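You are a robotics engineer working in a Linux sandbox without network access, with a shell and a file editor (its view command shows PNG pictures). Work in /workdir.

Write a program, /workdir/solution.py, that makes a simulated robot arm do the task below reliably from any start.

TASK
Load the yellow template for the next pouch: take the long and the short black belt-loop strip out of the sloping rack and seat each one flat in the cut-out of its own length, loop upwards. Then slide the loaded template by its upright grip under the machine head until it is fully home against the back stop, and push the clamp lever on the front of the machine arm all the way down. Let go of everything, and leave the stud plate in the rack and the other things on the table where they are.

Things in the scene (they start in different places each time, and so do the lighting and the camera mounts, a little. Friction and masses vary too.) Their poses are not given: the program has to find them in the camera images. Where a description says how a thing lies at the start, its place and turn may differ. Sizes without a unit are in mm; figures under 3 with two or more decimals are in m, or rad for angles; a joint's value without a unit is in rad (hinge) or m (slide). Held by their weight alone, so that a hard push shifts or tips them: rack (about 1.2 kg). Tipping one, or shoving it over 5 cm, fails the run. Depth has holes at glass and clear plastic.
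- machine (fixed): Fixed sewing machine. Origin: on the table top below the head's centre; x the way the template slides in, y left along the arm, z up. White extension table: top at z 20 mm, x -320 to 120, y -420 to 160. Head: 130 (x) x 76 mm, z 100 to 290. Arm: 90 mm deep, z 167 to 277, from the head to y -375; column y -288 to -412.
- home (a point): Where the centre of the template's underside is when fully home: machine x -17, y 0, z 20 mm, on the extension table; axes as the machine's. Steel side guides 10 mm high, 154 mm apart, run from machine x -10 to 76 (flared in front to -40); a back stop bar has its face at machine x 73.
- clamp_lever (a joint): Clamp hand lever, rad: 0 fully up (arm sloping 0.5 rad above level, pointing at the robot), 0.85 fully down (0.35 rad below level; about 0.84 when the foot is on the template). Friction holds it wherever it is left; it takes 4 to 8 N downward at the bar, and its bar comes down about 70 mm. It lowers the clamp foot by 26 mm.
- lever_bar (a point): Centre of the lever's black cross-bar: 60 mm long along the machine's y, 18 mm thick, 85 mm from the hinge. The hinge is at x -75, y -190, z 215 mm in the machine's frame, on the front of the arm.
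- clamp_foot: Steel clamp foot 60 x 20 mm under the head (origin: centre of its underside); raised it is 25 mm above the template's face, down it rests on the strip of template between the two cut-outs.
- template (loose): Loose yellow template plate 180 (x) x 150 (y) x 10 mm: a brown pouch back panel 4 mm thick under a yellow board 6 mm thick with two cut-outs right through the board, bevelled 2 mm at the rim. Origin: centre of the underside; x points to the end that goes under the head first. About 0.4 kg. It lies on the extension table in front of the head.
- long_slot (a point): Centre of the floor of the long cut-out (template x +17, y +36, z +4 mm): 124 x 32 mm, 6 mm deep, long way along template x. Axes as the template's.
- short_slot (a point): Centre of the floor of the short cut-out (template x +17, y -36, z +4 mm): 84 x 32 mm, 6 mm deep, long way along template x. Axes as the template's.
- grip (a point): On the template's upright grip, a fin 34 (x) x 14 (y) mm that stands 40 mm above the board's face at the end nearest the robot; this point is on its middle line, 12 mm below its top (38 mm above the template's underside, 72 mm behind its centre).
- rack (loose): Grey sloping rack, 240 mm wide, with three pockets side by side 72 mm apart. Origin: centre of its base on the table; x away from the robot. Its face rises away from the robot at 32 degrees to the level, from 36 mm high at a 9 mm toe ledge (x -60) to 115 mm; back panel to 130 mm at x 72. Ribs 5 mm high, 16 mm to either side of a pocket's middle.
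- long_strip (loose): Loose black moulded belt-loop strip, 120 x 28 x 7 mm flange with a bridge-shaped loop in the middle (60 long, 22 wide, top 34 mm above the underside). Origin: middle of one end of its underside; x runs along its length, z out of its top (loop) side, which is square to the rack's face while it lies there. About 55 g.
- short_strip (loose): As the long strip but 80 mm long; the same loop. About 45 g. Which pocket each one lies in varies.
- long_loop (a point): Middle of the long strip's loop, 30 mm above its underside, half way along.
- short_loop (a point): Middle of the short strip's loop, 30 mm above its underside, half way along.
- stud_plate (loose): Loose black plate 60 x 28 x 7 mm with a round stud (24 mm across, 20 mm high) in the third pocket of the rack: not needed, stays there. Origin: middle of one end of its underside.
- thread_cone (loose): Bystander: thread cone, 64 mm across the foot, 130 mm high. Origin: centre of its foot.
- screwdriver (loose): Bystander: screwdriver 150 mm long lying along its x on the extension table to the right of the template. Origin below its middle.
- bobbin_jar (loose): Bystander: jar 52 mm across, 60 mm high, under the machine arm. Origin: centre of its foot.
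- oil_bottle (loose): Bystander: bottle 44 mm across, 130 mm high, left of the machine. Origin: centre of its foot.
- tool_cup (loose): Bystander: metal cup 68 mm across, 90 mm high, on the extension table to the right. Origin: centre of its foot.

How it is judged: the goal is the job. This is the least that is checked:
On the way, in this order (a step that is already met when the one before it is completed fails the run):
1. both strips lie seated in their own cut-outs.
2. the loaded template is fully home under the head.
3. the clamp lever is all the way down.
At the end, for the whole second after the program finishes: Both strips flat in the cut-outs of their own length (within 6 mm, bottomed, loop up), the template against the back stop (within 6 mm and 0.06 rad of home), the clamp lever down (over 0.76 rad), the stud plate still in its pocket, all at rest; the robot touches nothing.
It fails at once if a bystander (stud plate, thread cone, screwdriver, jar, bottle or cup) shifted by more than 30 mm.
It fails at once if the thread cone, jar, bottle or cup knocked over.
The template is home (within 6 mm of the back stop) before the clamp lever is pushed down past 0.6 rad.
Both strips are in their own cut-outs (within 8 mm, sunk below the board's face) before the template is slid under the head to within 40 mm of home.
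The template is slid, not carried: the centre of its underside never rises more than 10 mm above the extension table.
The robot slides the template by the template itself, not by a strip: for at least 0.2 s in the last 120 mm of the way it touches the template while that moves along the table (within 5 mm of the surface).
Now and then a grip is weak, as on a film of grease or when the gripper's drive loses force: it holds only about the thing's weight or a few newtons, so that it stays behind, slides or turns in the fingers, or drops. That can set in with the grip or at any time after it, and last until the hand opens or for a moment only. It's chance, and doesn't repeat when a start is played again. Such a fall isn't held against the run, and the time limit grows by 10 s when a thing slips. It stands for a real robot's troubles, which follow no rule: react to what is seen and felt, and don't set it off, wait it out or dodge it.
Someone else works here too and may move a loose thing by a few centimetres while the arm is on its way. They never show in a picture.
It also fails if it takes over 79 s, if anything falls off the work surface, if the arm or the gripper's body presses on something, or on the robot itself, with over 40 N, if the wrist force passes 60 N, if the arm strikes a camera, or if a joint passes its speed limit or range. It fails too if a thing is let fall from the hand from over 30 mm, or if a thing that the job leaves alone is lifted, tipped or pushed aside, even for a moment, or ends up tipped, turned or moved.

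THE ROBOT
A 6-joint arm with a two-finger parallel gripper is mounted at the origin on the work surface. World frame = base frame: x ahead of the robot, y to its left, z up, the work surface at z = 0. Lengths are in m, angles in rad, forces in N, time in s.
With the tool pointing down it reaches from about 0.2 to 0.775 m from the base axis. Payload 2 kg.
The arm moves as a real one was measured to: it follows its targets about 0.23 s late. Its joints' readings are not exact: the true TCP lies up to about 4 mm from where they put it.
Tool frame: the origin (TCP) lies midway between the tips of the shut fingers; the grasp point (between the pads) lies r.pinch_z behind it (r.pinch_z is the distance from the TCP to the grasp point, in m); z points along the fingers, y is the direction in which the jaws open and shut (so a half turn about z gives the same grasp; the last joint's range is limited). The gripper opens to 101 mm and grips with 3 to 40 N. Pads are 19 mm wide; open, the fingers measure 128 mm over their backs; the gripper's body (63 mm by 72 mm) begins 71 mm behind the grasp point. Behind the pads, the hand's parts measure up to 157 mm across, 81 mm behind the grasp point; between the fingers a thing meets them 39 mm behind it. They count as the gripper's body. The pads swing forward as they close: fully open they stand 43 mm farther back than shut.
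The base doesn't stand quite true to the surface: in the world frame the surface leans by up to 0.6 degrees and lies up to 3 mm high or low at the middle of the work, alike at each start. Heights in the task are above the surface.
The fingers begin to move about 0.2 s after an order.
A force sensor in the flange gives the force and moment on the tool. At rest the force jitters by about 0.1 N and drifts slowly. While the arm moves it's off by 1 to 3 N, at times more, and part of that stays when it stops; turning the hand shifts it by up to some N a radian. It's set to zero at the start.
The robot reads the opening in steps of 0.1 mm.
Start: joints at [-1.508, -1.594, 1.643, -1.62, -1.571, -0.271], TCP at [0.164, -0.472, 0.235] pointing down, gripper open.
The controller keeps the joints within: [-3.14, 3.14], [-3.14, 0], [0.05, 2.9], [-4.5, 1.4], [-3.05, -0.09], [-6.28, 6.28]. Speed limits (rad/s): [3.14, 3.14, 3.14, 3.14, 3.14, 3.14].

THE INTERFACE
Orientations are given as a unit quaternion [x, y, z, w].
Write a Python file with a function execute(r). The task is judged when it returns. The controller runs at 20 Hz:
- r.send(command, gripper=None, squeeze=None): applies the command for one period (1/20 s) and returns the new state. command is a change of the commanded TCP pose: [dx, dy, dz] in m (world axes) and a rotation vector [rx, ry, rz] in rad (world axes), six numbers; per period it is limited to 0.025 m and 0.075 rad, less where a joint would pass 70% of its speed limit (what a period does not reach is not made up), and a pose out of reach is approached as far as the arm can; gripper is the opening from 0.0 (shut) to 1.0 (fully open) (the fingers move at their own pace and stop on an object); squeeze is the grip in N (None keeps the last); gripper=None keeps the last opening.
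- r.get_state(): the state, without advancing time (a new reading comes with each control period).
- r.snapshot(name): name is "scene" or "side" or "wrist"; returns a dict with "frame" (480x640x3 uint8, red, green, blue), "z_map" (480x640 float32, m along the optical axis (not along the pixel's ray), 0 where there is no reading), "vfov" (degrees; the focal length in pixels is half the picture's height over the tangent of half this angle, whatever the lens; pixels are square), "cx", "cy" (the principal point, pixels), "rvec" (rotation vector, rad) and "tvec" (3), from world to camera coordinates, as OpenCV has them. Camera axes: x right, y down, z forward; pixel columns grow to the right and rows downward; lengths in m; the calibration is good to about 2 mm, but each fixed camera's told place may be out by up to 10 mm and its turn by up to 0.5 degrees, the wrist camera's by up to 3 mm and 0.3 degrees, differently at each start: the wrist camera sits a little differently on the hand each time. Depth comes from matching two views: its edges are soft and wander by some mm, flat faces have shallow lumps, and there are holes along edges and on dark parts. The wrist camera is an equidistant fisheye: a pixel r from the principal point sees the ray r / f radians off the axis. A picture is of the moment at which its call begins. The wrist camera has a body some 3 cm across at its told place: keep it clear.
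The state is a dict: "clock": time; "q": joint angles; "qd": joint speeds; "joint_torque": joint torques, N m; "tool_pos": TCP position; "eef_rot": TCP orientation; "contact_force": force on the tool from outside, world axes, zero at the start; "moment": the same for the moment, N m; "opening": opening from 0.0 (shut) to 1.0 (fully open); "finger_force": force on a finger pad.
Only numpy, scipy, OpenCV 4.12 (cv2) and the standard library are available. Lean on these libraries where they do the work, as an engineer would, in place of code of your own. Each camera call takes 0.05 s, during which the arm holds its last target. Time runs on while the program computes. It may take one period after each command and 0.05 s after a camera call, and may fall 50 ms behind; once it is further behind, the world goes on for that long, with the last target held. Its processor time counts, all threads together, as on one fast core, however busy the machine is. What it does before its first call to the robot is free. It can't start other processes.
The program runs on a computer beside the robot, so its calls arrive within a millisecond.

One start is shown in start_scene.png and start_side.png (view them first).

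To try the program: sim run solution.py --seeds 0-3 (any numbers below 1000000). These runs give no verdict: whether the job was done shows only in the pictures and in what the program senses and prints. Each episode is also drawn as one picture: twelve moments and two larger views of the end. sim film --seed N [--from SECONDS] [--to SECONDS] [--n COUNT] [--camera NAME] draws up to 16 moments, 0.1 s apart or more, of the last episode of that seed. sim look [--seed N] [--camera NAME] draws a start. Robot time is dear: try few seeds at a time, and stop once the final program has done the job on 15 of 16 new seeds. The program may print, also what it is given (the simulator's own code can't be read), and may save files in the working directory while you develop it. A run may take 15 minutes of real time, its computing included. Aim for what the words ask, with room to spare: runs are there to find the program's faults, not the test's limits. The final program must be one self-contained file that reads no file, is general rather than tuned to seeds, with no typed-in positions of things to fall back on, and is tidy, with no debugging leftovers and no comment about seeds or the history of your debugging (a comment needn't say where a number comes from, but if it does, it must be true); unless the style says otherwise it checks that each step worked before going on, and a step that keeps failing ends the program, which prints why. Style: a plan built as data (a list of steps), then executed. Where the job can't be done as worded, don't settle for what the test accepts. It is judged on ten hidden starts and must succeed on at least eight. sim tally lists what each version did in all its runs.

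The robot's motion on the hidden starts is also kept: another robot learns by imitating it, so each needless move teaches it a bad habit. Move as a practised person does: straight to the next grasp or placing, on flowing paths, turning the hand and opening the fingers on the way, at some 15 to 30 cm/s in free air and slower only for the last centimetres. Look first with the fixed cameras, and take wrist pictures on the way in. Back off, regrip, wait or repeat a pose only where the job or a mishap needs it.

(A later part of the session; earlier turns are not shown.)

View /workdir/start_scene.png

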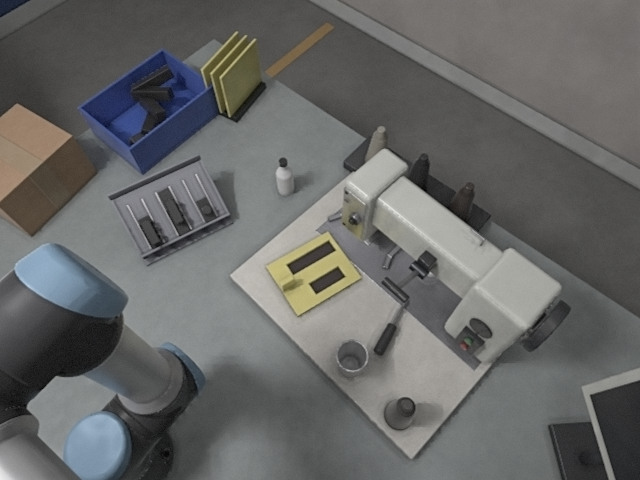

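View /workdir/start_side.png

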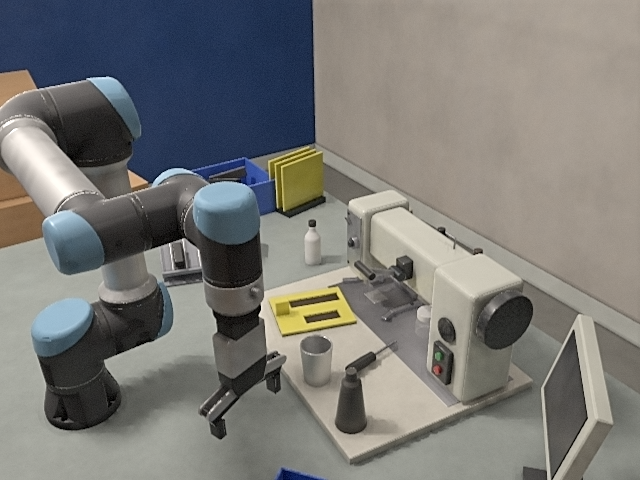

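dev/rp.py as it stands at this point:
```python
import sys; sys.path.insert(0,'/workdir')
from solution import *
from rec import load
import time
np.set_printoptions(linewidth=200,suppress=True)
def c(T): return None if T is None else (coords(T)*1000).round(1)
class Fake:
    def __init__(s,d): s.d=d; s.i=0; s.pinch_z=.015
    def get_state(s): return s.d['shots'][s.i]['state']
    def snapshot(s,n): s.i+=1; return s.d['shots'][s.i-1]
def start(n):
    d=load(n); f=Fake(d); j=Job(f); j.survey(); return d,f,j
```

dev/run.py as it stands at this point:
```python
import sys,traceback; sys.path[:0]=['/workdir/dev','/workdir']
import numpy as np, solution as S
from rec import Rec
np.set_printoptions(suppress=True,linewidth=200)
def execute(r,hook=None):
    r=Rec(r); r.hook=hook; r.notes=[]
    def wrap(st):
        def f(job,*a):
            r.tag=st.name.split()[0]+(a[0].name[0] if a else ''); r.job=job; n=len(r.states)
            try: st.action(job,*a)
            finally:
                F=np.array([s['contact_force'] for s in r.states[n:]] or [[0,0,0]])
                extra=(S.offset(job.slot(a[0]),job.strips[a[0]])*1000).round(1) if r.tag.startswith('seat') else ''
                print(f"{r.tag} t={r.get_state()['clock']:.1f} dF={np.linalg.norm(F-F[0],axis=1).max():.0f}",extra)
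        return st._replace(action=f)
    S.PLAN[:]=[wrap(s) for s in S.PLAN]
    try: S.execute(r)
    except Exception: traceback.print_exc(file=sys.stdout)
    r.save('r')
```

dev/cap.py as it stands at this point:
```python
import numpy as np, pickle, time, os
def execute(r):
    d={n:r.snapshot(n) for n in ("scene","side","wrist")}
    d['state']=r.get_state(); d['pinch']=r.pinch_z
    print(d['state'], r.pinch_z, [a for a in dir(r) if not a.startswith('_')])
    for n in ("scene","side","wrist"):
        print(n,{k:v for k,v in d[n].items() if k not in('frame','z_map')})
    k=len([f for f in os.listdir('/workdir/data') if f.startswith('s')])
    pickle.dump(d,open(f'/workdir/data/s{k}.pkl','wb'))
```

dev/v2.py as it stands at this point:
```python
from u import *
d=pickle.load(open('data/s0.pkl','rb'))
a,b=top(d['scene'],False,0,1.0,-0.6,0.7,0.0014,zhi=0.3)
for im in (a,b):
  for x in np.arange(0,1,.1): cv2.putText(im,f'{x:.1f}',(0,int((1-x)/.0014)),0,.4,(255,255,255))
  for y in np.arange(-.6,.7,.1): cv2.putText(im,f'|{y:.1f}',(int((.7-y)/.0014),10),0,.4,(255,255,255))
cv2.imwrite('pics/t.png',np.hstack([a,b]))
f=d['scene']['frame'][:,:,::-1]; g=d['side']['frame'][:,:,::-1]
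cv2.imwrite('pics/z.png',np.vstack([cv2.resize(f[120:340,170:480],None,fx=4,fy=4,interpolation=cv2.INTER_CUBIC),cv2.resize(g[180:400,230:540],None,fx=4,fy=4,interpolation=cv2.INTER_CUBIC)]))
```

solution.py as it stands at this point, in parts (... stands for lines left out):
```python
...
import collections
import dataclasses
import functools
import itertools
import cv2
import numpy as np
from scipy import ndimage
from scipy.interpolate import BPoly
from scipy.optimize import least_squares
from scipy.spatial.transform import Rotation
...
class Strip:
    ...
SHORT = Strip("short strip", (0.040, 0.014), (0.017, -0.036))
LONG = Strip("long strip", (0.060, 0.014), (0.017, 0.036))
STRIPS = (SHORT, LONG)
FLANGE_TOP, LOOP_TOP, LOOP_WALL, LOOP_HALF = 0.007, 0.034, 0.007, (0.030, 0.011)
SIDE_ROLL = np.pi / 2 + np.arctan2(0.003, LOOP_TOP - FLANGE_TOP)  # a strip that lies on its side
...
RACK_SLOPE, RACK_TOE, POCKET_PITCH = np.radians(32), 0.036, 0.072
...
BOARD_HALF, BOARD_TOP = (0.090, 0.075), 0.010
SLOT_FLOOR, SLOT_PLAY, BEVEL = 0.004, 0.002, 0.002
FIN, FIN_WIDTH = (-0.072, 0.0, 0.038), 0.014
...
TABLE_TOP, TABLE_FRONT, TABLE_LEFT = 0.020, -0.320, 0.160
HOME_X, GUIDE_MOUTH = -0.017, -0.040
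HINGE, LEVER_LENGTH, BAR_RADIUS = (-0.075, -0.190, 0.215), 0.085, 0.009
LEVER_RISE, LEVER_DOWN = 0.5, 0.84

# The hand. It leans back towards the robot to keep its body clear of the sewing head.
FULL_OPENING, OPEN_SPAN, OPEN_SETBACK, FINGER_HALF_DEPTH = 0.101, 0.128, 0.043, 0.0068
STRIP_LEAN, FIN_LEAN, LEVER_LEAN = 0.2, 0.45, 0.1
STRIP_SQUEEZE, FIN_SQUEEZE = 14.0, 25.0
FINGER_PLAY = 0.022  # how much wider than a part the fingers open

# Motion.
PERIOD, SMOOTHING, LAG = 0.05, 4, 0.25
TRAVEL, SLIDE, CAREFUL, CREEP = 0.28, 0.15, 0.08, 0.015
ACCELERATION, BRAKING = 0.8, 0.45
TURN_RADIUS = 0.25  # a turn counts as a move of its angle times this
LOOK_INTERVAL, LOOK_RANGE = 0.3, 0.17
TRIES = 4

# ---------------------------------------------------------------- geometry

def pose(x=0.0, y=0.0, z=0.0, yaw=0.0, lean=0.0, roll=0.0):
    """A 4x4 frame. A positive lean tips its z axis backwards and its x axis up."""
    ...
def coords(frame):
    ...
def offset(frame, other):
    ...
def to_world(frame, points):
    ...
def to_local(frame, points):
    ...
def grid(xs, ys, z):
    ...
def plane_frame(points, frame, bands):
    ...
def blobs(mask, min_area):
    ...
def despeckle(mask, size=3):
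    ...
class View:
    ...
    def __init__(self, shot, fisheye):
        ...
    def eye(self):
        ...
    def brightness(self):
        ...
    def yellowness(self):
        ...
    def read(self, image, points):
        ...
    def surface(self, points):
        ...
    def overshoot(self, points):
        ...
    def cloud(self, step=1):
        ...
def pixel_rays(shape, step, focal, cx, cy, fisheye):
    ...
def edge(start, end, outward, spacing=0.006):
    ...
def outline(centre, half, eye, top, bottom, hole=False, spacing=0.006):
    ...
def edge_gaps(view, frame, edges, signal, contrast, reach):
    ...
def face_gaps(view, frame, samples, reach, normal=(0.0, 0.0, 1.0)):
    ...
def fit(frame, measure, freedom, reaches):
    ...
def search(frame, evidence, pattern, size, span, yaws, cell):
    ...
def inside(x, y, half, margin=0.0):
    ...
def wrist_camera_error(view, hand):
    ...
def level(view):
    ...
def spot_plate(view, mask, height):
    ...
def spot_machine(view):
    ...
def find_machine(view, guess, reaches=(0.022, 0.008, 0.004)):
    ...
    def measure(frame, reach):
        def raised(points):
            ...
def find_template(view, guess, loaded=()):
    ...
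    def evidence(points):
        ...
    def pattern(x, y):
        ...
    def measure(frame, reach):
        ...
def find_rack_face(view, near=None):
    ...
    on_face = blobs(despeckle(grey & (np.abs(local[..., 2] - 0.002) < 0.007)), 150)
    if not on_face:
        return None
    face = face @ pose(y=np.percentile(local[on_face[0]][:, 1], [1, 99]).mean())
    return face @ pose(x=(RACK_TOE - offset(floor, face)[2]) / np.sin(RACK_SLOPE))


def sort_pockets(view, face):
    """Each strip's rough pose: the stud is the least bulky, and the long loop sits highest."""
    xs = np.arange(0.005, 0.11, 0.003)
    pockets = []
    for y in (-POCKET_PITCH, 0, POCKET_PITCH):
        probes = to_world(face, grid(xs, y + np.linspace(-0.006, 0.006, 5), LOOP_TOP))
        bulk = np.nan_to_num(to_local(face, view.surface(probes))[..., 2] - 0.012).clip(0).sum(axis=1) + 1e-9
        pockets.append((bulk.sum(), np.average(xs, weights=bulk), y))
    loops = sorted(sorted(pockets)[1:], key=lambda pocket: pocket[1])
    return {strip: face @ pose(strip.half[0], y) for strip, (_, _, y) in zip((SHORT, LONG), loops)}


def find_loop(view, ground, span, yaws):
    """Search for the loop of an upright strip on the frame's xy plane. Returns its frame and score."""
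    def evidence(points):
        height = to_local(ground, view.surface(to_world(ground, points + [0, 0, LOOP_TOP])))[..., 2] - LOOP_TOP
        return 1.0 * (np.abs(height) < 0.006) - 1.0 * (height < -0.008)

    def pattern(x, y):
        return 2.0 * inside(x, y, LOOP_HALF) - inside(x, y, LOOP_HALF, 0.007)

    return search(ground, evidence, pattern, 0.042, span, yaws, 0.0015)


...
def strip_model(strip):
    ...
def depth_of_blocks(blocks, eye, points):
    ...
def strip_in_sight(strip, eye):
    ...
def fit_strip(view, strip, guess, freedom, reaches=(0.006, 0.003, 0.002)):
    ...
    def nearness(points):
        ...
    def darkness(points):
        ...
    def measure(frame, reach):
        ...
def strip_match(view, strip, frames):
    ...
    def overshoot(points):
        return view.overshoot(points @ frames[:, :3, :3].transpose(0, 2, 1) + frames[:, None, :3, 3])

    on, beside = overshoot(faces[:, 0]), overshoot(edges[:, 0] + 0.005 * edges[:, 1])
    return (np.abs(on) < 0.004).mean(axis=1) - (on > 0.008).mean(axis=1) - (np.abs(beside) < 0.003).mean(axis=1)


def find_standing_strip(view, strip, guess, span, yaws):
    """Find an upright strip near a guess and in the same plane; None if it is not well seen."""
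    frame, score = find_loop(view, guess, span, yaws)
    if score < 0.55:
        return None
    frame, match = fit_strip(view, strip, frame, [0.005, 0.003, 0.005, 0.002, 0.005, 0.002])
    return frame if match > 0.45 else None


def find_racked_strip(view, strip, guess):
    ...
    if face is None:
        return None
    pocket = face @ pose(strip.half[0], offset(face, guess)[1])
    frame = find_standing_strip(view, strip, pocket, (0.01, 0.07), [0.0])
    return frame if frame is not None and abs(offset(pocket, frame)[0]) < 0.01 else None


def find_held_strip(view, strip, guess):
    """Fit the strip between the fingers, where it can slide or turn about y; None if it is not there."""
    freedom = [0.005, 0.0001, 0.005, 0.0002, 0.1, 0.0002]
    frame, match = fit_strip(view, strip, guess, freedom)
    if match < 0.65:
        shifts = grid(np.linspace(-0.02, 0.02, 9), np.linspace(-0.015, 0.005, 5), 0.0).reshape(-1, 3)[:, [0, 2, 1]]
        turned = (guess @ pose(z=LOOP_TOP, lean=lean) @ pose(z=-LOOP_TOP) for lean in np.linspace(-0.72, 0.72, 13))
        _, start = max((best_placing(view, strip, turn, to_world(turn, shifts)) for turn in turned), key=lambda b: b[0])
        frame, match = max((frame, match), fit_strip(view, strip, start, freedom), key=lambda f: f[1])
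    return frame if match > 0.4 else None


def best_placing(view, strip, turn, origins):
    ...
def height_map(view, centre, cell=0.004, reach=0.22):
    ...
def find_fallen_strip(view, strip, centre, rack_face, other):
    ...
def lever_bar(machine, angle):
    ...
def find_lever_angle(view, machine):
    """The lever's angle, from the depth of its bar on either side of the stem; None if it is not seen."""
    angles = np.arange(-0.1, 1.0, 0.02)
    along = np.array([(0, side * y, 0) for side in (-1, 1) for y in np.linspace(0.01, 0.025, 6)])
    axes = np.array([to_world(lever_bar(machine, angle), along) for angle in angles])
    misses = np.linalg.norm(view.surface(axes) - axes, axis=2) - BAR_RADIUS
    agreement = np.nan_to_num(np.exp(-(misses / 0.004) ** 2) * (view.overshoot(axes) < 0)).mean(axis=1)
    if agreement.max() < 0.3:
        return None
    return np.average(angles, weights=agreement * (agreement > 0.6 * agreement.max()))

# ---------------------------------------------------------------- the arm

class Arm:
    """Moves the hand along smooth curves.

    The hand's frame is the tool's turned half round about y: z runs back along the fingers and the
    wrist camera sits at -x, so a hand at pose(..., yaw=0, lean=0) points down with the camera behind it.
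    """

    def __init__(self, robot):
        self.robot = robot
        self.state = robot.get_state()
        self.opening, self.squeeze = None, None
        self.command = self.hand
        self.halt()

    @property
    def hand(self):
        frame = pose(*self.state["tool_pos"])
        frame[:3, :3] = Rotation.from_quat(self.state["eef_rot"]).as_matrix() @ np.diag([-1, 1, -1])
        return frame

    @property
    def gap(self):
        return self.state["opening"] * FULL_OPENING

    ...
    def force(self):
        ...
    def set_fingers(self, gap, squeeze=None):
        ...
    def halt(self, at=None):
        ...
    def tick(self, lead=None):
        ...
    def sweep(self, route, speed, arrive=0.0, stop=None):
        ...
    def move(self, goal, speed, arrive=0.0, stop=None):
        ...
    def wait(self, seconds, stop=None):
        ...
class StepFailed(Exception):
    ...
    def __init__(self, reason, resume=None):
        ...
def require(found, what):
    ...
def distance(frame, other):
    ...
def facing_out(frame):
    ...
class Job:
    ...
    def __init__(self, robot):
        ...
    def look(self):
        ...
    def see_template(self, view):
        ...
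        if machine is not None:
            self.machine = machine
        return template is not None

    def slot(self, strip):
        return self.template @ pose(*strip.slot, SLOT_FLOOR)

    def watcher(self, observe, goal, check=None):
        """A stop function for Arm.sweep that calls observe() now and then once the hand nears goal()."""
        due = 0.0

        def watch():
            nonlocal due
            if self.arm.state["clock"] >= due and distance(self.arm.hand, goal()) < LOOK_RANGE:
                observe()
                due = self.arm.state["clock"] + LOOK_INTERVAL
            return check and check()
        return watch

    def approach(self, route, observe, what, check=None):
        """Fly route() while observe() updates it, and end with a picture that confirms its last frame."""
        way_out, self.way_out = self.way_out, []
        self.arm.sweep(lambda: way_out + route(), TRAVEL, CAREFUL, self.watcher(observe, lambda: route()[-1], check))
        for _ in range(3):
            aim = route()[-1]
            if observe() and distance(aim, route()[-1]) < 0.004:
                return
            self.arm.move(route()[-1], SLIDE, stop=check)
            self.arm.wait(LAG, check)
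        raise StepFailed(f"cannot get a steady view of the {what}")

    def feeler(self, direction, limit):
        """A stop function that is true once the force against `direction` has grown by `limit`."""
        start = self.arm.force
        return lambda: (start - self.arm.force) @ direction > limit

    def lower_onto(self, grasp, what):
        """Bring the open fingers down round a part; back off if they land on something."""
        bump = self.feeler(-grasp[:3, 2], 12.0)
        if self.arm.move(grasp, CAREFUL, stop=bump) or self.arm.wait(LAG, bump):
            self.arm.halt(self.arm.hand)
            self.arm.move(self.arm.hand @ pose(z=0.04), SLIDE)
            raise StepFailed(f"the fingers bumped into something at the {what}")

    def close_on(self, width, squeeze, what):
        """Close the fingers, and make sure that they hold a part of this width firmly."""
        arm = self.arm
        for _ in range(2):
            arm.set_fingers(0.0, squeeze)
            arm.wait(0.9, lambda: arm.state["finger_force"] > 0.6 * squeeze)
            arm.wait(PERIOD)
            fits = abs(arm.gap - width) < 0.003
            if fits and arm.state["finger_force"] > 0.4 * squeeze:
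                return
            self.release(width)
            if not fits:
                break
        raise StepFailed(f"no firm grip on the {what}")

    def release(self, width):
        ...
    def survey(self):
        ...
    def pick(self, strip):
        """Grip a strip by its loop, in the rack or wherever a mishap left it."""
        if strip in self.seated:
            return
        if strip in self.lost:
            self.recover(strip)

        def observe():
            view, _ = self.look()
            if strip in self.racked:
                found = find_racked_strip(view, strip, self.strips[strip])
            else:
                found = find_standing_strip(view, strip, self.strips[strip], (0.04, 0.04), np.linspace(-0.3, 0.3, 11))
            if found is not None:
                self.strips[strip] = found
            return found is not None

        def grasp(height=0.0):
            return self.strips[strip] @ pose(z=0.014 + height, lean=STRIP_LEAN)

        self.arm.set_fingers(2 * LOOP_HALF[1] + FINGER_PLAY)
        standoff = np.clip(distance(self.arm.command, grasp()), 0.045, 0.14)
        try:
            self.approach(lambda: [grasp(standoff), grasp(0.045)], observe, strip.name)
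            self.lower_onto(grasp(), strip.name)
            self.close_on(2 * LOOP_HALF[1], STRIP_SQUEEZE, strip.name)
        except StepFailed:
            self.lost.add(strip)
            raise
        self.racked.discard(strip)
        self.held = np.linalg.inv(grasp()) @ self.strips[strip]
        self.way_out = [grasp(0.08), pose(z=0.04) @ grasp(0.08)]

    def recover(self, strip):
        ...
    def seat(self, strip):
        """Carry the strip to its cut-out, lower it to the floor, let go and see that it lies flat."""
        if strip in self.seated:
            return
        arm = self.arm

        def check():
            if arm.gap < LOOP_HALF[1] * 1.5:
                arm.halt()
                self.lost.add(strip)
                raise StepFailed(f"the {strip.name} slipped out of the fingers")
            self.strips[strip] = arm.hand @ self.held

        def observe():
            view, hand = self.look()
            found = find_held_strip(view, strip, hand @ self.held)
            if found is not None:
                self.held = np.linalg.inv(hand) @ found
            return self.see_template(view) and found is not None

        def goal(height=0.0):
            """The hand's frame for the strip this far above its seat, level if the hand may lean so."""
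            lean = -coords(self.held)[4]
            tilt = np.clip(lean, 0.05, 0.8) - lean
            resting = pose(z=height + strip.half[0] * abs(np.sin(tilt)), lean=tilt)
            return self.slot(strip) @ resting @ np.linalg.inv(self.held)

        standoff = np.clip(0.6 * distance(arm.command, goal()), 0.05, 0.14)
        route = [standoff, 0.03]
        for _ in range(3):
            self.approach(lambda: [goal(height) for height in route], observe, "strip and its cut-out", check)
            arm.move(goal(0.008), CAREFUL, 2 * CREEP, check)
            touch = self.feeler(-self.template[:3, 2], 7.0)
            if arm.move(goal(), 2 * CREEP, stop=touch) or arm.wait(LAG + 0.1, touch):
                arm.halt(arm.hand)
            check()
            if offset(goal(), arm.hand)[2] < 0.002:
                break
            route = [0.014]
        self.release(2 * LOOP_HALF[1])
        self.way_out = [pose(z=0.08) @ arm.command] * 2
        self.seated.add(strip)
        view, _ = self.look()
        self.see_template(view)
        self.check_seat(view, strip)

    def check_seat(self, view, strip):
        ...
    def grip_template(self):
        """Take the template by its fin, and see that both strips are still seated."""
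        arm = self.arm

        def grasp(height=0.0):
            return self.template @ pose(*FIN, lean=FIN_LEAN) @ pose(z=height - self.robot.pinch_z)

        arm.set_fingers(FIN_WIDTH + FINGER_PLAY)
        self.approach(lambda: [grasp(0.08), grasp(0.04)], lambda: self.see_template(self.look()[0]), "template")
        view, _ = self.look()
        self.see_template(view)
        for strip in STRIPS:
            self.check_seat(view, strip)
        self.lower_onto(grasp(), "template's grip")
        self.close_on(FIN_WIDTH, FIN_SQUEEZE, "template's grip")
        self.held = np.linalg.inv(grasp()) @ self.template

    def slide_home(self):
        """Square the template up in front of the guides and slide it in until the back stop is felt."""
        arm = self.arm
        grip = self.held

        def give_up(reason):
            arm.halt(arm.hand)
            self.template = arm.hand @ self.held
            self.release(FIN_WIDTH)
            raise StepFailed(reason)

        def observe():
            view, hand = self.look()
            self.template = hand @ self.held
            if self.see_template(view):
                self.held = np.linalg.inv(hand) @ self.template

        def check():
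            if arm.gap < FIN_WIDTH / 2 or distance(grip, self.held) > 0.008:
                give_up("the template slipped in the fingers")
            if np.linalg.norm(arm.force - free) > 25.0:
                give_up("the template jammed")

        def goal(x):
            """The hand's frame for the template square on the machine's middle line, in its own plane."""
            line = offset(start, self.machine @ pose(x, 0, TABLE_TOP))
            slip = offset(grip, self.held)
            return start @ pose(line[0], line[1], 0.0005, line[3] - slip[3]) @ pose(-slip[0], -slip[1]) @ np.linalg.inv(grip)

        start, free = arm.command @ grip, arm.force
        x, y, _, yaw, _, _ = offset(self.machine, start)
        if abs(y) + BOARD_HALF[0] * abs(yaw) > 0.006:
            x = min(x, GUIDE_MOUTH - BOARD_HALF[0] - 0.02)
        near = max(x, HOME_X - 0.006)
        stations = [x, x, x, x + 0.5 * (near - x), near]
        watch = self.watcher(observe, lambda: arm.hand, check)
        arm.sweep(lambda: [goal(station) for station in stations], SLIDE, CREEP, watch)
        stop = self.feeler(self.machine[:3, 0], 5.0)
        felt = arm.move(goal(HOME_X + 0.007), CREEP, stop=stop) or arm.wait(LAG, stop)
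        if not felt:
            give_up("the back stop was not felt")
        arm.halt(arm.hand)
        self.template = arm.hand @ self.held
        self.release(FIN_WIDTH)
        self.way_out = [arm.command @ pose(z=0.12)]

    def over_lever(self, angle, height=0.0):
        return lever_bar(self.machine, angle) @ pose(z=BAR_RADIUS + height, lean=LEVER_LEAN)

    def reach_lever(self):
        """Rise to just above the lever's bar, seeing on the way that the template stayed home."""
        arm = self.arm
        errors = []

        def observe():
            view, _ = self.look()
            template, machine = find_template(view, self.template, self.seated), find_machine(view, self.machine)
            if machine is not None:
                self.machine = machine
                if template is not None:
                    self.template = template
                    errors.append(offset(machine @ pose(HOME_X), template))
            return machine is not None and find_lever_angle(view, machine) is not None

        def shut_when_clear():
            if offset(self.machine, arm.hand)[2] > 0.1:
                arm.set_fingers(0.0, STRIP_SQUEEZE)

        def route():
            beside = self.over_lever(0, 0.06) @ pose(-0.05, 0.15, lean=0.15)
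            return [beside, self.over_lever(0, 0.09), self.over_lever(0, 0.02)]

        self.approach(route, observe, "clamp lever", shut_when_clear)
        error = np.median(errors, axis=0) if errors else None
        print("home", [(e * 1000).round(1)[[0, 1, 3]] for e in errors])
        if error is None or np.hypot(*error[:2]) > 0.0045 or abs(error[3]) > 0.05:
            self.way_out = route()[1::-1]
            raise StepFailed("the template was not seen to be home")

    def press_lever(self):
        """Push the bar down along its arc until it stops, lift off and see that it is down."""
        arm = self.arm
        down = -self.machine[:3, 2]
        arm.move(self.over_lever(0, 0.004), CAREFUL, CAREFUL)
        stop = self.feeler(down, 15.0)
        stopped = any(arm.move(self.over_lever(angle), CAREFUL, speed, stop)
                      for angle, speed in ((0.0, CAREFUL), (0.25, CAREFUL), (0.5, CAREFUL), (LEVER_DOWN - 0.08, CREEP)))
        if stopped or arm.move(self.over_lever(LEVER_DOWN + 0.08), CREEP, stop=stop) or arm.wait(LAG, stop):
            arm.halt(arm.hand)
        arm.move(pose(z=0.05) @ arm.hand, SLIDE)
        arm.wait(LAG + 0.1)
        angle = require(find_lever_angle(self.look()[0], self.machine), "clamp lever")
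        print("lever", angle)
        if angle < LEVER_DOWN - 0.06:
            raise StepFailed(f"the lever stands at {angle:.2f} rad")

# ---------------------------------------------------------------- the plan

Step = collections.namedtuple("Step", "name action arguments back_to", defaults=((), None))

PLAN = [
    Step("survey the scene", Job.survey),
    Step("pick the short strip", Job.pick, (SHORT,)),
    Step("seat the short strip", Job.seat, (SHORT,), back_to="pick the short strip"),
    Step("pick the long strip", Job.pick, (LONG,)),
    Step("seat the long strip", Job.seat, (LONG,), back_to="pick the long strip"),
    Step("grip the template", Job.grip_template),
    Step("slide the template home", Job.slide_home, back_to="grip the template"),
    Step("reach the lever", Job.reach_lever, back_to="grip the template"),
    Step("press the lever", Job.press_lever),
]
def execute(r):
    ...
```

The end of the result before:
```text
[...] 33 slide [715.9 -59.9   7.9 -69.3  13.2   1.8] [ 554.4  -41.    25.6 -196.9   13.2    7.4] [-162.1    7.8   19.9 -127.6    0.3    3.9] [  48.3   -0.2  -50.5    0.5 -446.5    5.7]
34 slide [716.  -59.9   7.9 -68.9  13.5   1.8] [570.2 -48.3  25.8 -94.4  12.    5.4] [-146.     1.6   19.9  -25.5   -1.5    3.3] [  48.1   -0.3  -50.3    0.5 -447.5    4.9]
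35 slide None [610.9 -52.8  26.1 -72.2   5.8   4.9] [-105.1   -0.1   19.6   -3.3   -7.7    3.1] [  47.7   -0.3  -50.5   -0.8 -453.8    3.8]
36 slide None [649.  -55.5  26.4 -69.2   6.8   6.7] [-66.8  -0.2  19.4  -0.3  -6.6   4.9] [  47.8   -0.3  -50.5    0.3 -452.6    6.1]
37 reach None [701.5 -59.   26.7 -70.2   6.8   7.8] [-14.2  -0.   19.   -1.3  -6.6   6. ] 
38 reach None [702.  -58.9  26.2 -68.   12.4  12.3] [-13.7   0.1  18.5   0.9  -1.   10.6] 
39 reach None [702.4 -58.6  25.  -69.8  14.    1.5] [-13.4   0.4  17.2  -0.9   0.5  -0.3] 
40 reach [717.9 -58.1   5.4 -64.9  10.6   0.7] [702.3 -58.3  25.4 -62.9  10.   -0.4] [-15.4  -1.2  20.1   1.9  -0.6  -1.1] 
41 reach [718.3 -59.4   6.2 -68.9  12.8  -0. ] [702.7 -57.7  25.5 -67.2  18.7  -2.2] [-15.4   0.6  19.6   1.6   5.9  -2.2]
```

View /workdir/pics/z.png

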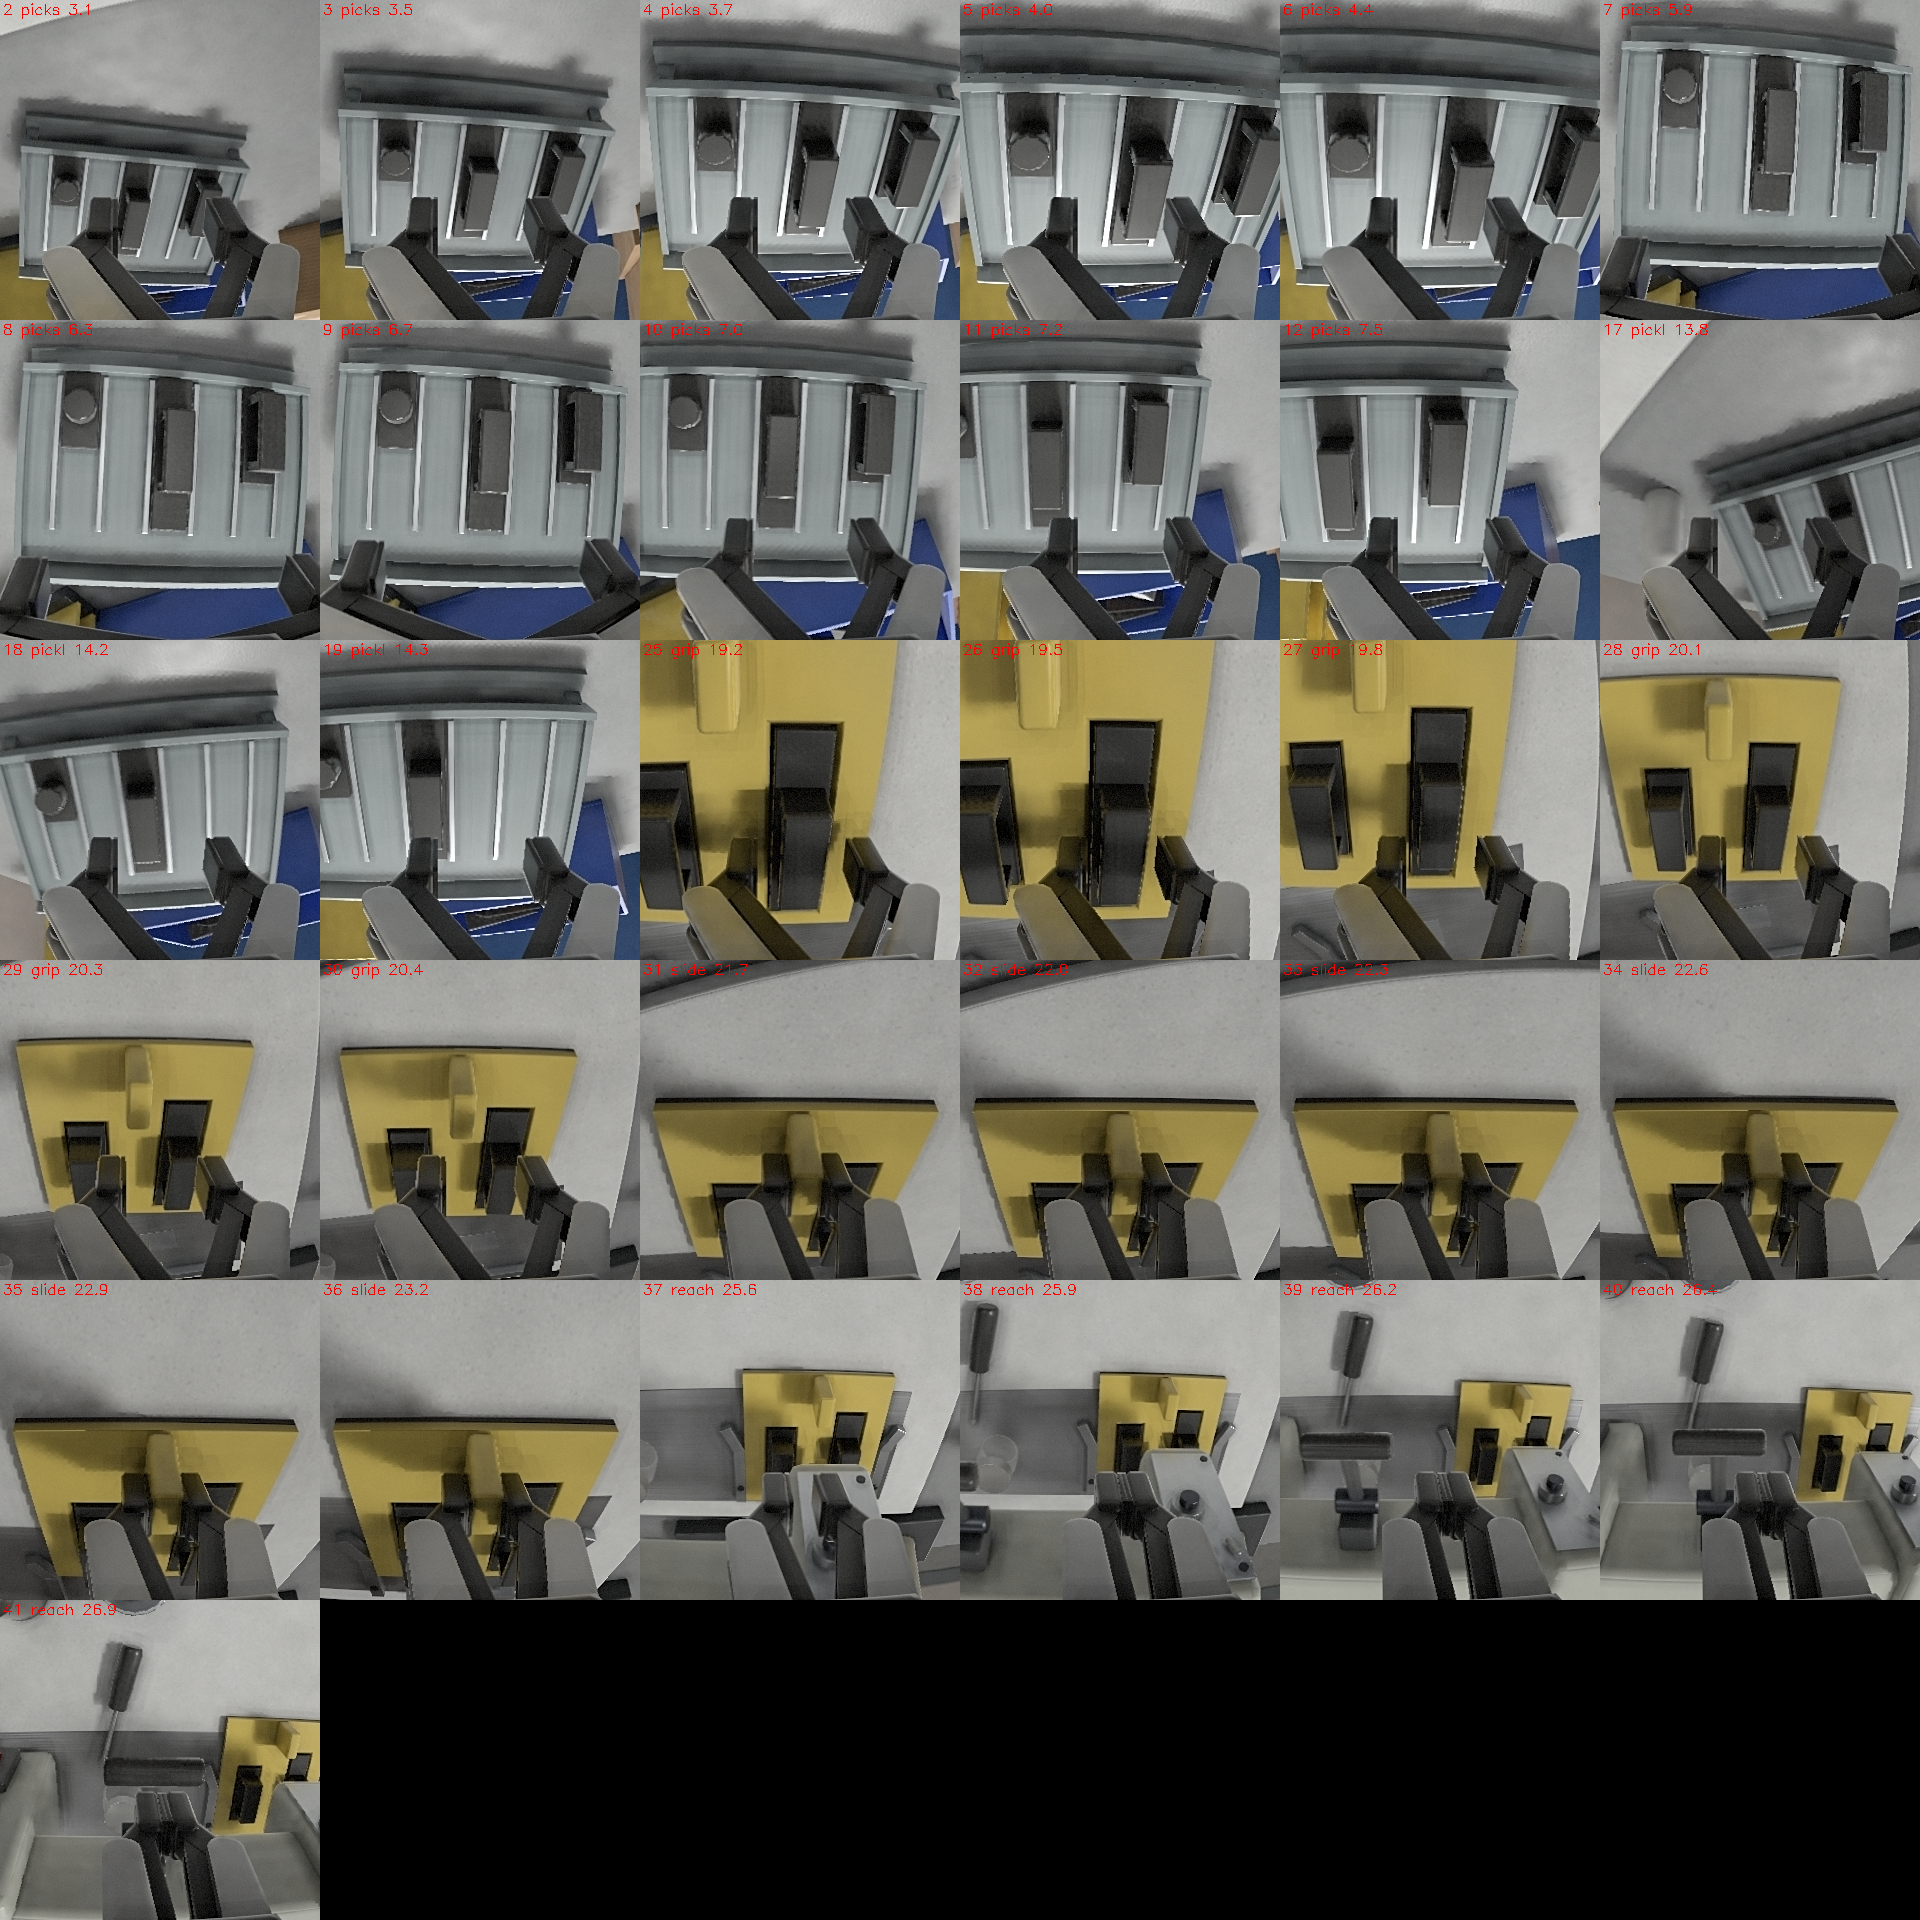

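```bash
cd /workdir; cat > dev/ed.py <<'E'
class Ed:
    def __init__(s): s.s=open('/workdir/solution.py').read()
    def r(s,a,b):
        assert s.s.count(a)==1,(s.s.count(a),a); s.s=s.s.replace(a,b)
    def between(s,a,b,new):
        i=s.s.index(a); j=s.s.index(b,i); s.s=s.s[:i]+new+s.s[j:]
    def save(s): open('/workdir/solution.py','w').write(s.s)
E
cd dev; python3 - <<'E'
from ed import Ed
e=Ed()
e.between('def sort_pockets','def find_loop','''def sort_pockets(view, face):
    """Each strip's rough pose: the stud is the least bulky, and the long loop sits highest."""
    xs, ys = np.arange(0.005, 0.11, 0.003), np.arange(-36, 37) * POCKET_PITCH / 24
    heights = to_local(face, view.surface(to_world(face, grid(xs, ys, LOOP_TOP))))[..., 2]
    bulk = ndimage.uniform_filter1d(np.nan_to_num(heights - 0.012).clip(0, 0.025), 5, axis=1) + 1e-9
    columns = max(([i, i + 24, i + 48] for i in range(25)), key=lambda trio: bulk[:, trio].sum())
    loops = sorted(columns, key=lambda i: bulk[:, i].sum())[1:]
    loops.sort(key=lambda i: np.average(xs, weights=bulk[:, i]))
    return {strip: face @ pose(strip.half[0], ys[i]) for strip, i in zip((SHORT, LONG), loops)}


''')
e.between('def find_standing_strip','def find_held_strip','''def settle_strip(view, strip, frame):
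    """Refine the frame of an upright strip; None if the picture does not bear it out."""
    frame, match = fit_strip(view, strip, frame, [0.005, 0.003, 0.005, 0.002, 0.005, 0.002])
    return frame if match > 0.45 else None


def find_standing_strip(view, strip, guess):
    """Find an upright strip near a guess and in the same plane; None if it is not well seen."""
    frame, score = find_loop(view, guess, (0.04, 0.04), np.linspace(-0.3, 0.3, 11))
    return settle_strip(view, strip, frame) if score > 0.55 else None


def find_racked_strip(view, strip, face, guess):
    """Find the strip in any pocket, nearest the guess first: its loop is half its length from the toe."""
    for pockets in (0, 1, -1, 2, -2):
        pocket = face @ pose(strip.half[0], offset(face, guess)[1] + pockets * POCKET_PITCH)
        frame, score = find_loop(view, pocket, (0.025, 0.04), [0.0])
        if score > 0.6 and abs(offset(pocket, frame)[0]) < 0.01:
            return settle_strip(view, strip, frame)
    return None


''')
e.r('STRIP_LEAN, FIN_LEAN, LEVER_LEAN = 0.2, 0.45, 0.1','STRIP_LEAN, FIN_LEAN = 0.2, 0.45')
e.r('STRIP_SQUEEZE, FIN_SQUEEZE = 14.0, 25.0','STRIP_SQUEEZE, FIN_SQUEEZE = 12.0, 22.0\nLIGHT_SQUEEZE = 8.0  # lets the pads slip before the stiff back stop loads the wrist')
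e.r('0.28, 0.15, 0.08, 0.015','0.28, 0.15, 0.08, 0.01')
e.r('LOOK_INTERVAL, LOOK_RANGE = 0.3, 0.17','LOOK_INTERVAL, LOOK_RANGE = 0.4, 0.2')
e.between('    def watcher','    def feeler','''    def watcher(self, observe, goal, check=None):
        """A stop function for Arm.sweep that calls observe() now and then once the hand nears goal()."""
        due = self.arm.state["clock"] + LOOK_INTERVAL

        def watch():
            nonlocal due
            if self.arm.state["clock"] >= due and distance(self.arm.hand, goal()) < LOOK_RANGE:
                observe()
                due = self.arm.state["clock"] + LOOK_INTERVAL
            return check and check()
        return watch

    def fly(self, route, observe, check=None):
        """Leave the last place and follow route() at travelling speed while observe() updates it."""
        way_out, self.way_out = self.way_out, []
        self.arm.sweep(lambda: way_out + route(), TRAVEL, CAREFUL, self.watcher(observe, lambda: route()[-1], check))

    def line_up(self, goal, observe, tolerance, what, check=None):
        """Confirm with a picture that the hand is heading for goal(); if not, correct it and look again."""
        for _ in range(3):
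            if observe() and distance(self.arm.lead, goal()) < tolerance:
                return
            self.arm.move(goal(), SLIDE, stop=check)
            self.arm.wait(LAG, check)
        raise StepFailed(f"cannot get a steady view of the {what}")

''')
e.between('    def lower_onto','    def close_on','''    def lower_onto(self, grasp, observe, what):
        """Bring the open fingers down round a part at grasp(); back off if it moves or they land on it."""
        arm, aim = self.arm, grasp()
        bump = self.feeler(-aim[:3, 2], 12.0)
        watch = self.watcher(observe, grasp, lambda: bump() or distance(aim, grasp()) > 0.008)
        if arm.sweep(lambda: [grasp()], CAREFUL, stop=watch) or arm.wait(LAG, bump):
            arm.halt(arm.hand)
            arm.move(arm.hand @ pose(z=0.04), SLIDE)
            raise StepFailed(f"the {what} was not where the fingers came down")

''')
e.r('''    @property
    def gap(self):''','''    @property
    def lead(self):
        """The point on the path that the command, and behind it the hand, is following."""
        return pose(*self.trail[-1])

    @property
    def gap(self):''')
e.r('''                found = find_racked_strip(view, strip, self.strips[strip])
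            else:
                found = find_standing_strip(view, strip, self.strips[strip], (0.04, 0.04), np.linspace(-0.3, 0.3, 11))
''','''                face = find_rack_face(view, self.strips[strip])
                if face is None:
                    return False
                self.rack_face = face
                found = find_racked_strip(view, strip, face, self.strips[strip])
            else:
                found = find_standing_strip(view, strip, self.strips[strip])
''')
e.r('''            self.approach(lambda: [grasp(standoff), grasp(0.045)], observe, strip.name)
            self.lower_onto(grasp(), strip.name)''','''            self.fly(lambda: [grasp(standoff), grasp(0.045)], observe)
            self.line_up(lambda: grasp(0.045), observe, 0.006, strip.name)
            self.lower_onto(grasp, observe, strip.name)''')
e.between('        route = [standoff, 0.03]','        self.release(2 * LOOP_HALF[1])','''        self.fly(lambda: [goal(standoff), goal(0.03)], observe, check)
        self.line_up(lambda: goal(0.03), observe, 0.006, "strip and its cut-out", check)
        for _ in range(3):
            arm.move(goal(0.01), CAREFUL, TOUCH, check)
            self.line_up(lambda: goal(0.01), observe, 0.002, "strip and its cut-out", check)
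            touch = self.feeler(-self.template[:3, 2], 7.0)
            if arm.move(goal(), TOUCH, stop=touch) or arm.wait(LAG + 0.1, touch):
                arm.halt(arm.hand)
            check()
            if offset(goal(), arm.hand)[2] < 0.002:
                break
''')
e.r('TRAVEL, SLIDE, CAREFUL, CREEP = 0.28, 0.15, 0.08, 0.01','TRAVEL, SLIDE, CAREFUL, TOUCH, CREEP = 0.28, 0.15, 0.08, 0.03, 0.01')
e.between('''        arm.set_fingers(FIN_WIDTH + FINGER_PLAY)''','        self.close_on(FIN_WIDTH','''        def observe():
            views.append(self.look()[0])
            return self.see_template(views[-1])

        views = []
        arm.set_fingers(FIN_WIDTH + FINGER_PLAY)
        self.fly(lambda: [grasp(0.07), grasp(0.04)], observe)
        self.line_up(lambda: grasp(0.04), observe, 0.006, "template")
        for strip in STRIPS:
            self.check_seat(views[-1], strip)
        self.lower_onto(grasp, observe, "template's grip")
''')
e.r('''            line = offset(start, self.machine @ pose(x, 0, TABLE_TOP))
            slip = offset(grip, self.held)
            return start @ pose(line[0], line[1], 0.0005, line[3] - slip[3]) @ pose(-slip[0], -slip[1]) @ np.linalg.inv(grip)

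        start, free = arm.command @ grip, arm.force
        x, y, _, yaw, _, _ = offset(self.machine, start)
''','''            slip = offset(grip, self.held)
            square = self.machine @ pose(x, 0, z, 0, lean, roll)
            return square @ np.linalg.inv(grip @ pose(slip[0], slip[1], yaw=slip[3]))

        free = arm.force
        x, y, z, yaw, lean, roll = offset(self.machine, arm.command @ grip)
''')
e.r('''            if self.see_template(view):
                self.held = np.linalg.inv(hand) @ self.template
''','''            template = find_template(view, hand @ self.held, self.seated)
            if template is not None:
                self.held = np.linalg.inv(hand) @ template
''')
e.r('''            view, hand = self.look()
            self.template = hand @ self.held
''','''            view, hand = self.look()
''')
e.r('near = max(x, HOME_X - 0.006)','near = max(x, HOME_X - 0.003)')
e.r('''        stop = self.feeler(self.machine[:3, 0], 5.0)
''','''        arm.set_fingers(0.0, LIGHT_SQUEEZE)
        stop = self.feeler(self.machine[:3, 0], 5.0)
''')
e.r('HOME_X + 0.007','HOME_X + 0.008')
e.between('    def over_lever','# ---------------------------------------------------------------- the plan','''    def over_lever(self, angle, height=0.0):
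        """The hand's frame with the shut fingertips on the bar, which rolls under them as it goes down."""
        return lever_bar(self.machine, angle) @ pose(BAR_RADIUS * (LEVER_DOWN / 2 - angle), 0, BAR_RADIUS + height)

    def reach_lever(self):
        """Rise to just above the lever's bar, seeing on the way that the template stayed home."""
        arm = self.arm
        seen = []

        def observe():
            view, _ = self.look()
            if self.see_template(view):
                seen.append(self.template)
            return find_lever_angle(view, self.machine) is not None

        def shut_when_clear():
            if offset(self.machine, arm.hand)[2] > 0.1:
                arm.set_fingers(0.0, STRIP_SQUEEZE)

        def route():
            beside = self.over_lever(0, 0.06) @ pose(-0.05, 0.15, lean=0.2)
            return [beside, self.over_lever(0, 0.09), self.over_lever(0, 0.025)]

        self.fly(route, observe, shut_when_clear)
        self.line_up(lambda: route()[-1], observe, 0.005, "clamp lever")
        errors = [offset(self.machine @ pose(HOME_X), template) for template in seen]
        print("home", [(e * 1000).round(1)[[0, 1, 3]] for e in errors])
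        x, y, _, yaw, _, _ = np.median(errors, axis=0) if errors else np.full(6, np.nan)
        if not (x > -0.004 and abs(y) < 0.005 and abs(yaw) < 0.05):
            self.way_out = route()[1::-1]
            raise StepFailed("the template was not seen to be home")

    def press_lever(self):
        """Push the bar down along its arc until it stops, lift off and see that it is down."""
        arm = self.arm
        down = -self.machine[:3, 2]
        top, middle, nearly = (self.over_lever(angle) for angle in np.linspace(0, LEVER_DOWN - 0.06, 3))
        middle[:3, 3] += middle[:3, 3] - (top[:3, 3] + nearly[:3, 3]) / 2
        jam = self.feeler(down, 18.0)
        stopped = arm.move(top, CAREFUL, CAREFUL, jam) or arm.sweep(lambda: [middle, nearly], CAREFUL, CREEP, jam)
        stop = self.feeler(down, 7.0)
        if stopped or arm.move(self.over_lever(LEVER_DOWN + 0.08), CREEP, stop=stop) or arm.wait(LAG, stop):
            arm.halt(arm.hand)
        arm.move(pose(z=0.05) @ arm.hand, SLIDE)
        arm.wait(LAG + 0.1)
        angle = require(find_lever_angle(self.look()[0], self.machine), "clamp lever")
        print("lever", angle)
        if angle < LEVER_DOWN - 0.06:
            raise StepFailed(f"the lever stands at {angle:.2f} rad")

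''')
e.save()
E
cd ..; cat > dev/t6.py <<'E'
from rp import *
import pickle,glob
shots=[pickle.load(open(f'data/s{k}.pkl','rb'))['scene'] for k in range(8)]+[pickle.load(open(f,'rb')) for f in sorted(glob.glob('data/r*/001.pkl'))]
out=[]
for s in shots:
    v=View(s,False); level(v); F=find_rack_face(v); S=sort_pockets(v,F); im=s['frame'][...,::-1].copy()
    for st,col in ((SHORT,(0,0,255)),(LONG,(0,255,0))):
        p=to_local(v.frame,to_world(S[st],np.array([[-.03,0,.034],[.03,0,.034]]))); uv=(p[:,:2]/p[:,2:]*v.focal+v.centre).astype(int); cv2.line(im,tuple(map(int,uv[0])),tuple(map(int,uv[1])),col,1)
    out.append(cv2.resize(im[110:270,110:310],None,fx=1.6,fy=1.6))
while len(out)%6: out.append(out[0]*0)
cv2.imwrite('pics/z.png',np.vstack([np.hstack(out[i:i+6]) for i in range(0,len(out),6)]))
E
sim run dev/run.py --seeds 2-5; python3 dev/t6.py
```

View /workdir/pics/z.png

```text
seed 2: ran (27.0 s)
  peaks (forces smoothed over 0.04 s; joint_speed as a share of its limit): {'wrist_N': 16.65, 'joint_speed': 0.42}
  printed:
    survey t=0.1 dF=0 
    picks t=5.0 dF=4 
    seats t=8.7 dF=7 [ 0.1  1.4  0.2 -7.   1.7  9.4]
    pickl t=12.1 dF=4 
    seatl t=15.6 dF=6 [ -0.3  -0.8  -0.1 -13.1  -0.9 -38.6]
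    grip t=17.9 dF=4 
    slide t=20.7 dF=15 
    home [array([-0.2, -0.1,  1.9]), array([ 0.6, -0. ,  3.2]), array([0.5, 0.1, 2.3]), array([0.8, 0.6, 5.8])]
    reach t=22.6 dF=3 
    lever 0.8302671148249742
    press t=25.7 dF=17 
    Done: both strips seated, template home, lever down.
    saved /workdir/data/r6068
seed 3: ran (26.65 s, 0.05 s of it while the program computed)
  peaks (forces smoothed over 0.04 s; joint_speed as a share of its limit): {'wrist_N': 18.35, 'joint_speed': 0.43}
  printed:
    survey t=0.1 dF=0 
    picks t=4.7 dF=7 
    seats t=8.2 dF=9 [ -0.3  -1.7   0.5  -7.5   1.7 -58.7]
    pickl t=11.4 dF=4 
    seatl t=14.8 dF=8 [ -0.2  -0.8   0.3 -16.    5.  -30.2]
    grip t=17.2 dF=5 
    slide t=20.0 dF=14 
    home [array([-1.4,  0.8,  1.2]), array([-0.4,  0.4,  3.4]), array([-0.4,  0.1, -1.5]), array([-0.2,  0.7,  5.5])]
    reach t=21.9 dF=3 
    lever 0.8499299150166685
    press t=25.3 dF=20 
    Done: both strips seated, template home, lever down.
    saved /workdir/data/r4920
seed 4: ran (27.06 s, 0.21 s of it while the program computed)
  peaks (forces smoothed over 0.04 s; joint_speed as a share of its limit): {'wrist_N': 19.2, 'joint_speed': 0.56}
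  printed:
    survey t=0.2 dF=0 
    picks t=5.0 dF=4 
    seats t=8.7 dF=9 [-0.7  0.4  0.2  2.1 -6.7  8.8]
    pickl t=12.2 dF=9 
    seatl t=15.7 dF=10 [ -0.3  -0.5  -0.  -25.9  -3.4 -20.8]
    grip t=18.0 dF=5 
    slide t=20.6 dF=18 
    home [array([-0.6, -0.3, -1.3]), array([ 0.3, -0.4, -2.2]), array([ 0.3, -0.1,  1.4]), array([0.6, 0.2, 1.5])]
    reach t=22.6 dF=3 
    lever 0.838990123396055
    press t=25.6 dF=19 
    Done: both strips seated, template home, lever down.
    saved /workdir/data/r2762
seed 5: ran (27.0 s)
  peaks (forces smoothed over 0.04 s; joint_speed as a share of its limit): {'wrist_N': 18.51, 'joint_speed': 0.4}
  printed:
    survey t=0.1 dF=0 
    picks t=4.8 dF=6 
    seats t=8.2 dF=7 [ -0.6  -1.    0.4 -25.5   0.9 -24.5]
    pickl t=11.7 dF=5 
    seatl t=15.2 dF=9 [ -0.5  -0.2   0.4 -26.3   0.4 -25.8]
    grip t=17.6 dF=4 
    slide t=20.4 dF=15 
    home [array([-1.1,  1.1,  2. ]), array([-0.5,  0.8,  0.2]), array([-0. ,  0.4, -0.9]), array([0.2, 0.6, 1.4])]
    reach t=22.4 dF=5 
    lever 0.8488556608759313
    press t=25.7 dF=18 
    Done: both strips seated, template home, lever down.
    saved /workdir/data/r8454
seed 2 drawn, picture: /workdir/pics/film_18_2.png
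seed 3 drawn, picture: /workdir/pics/film_18_3.png
seed 4 drawn, picture: /workdir/pics/film_18_4.png
seed 5 drawn, picture: /workdir/pics/film_18_5.png
4 run
```

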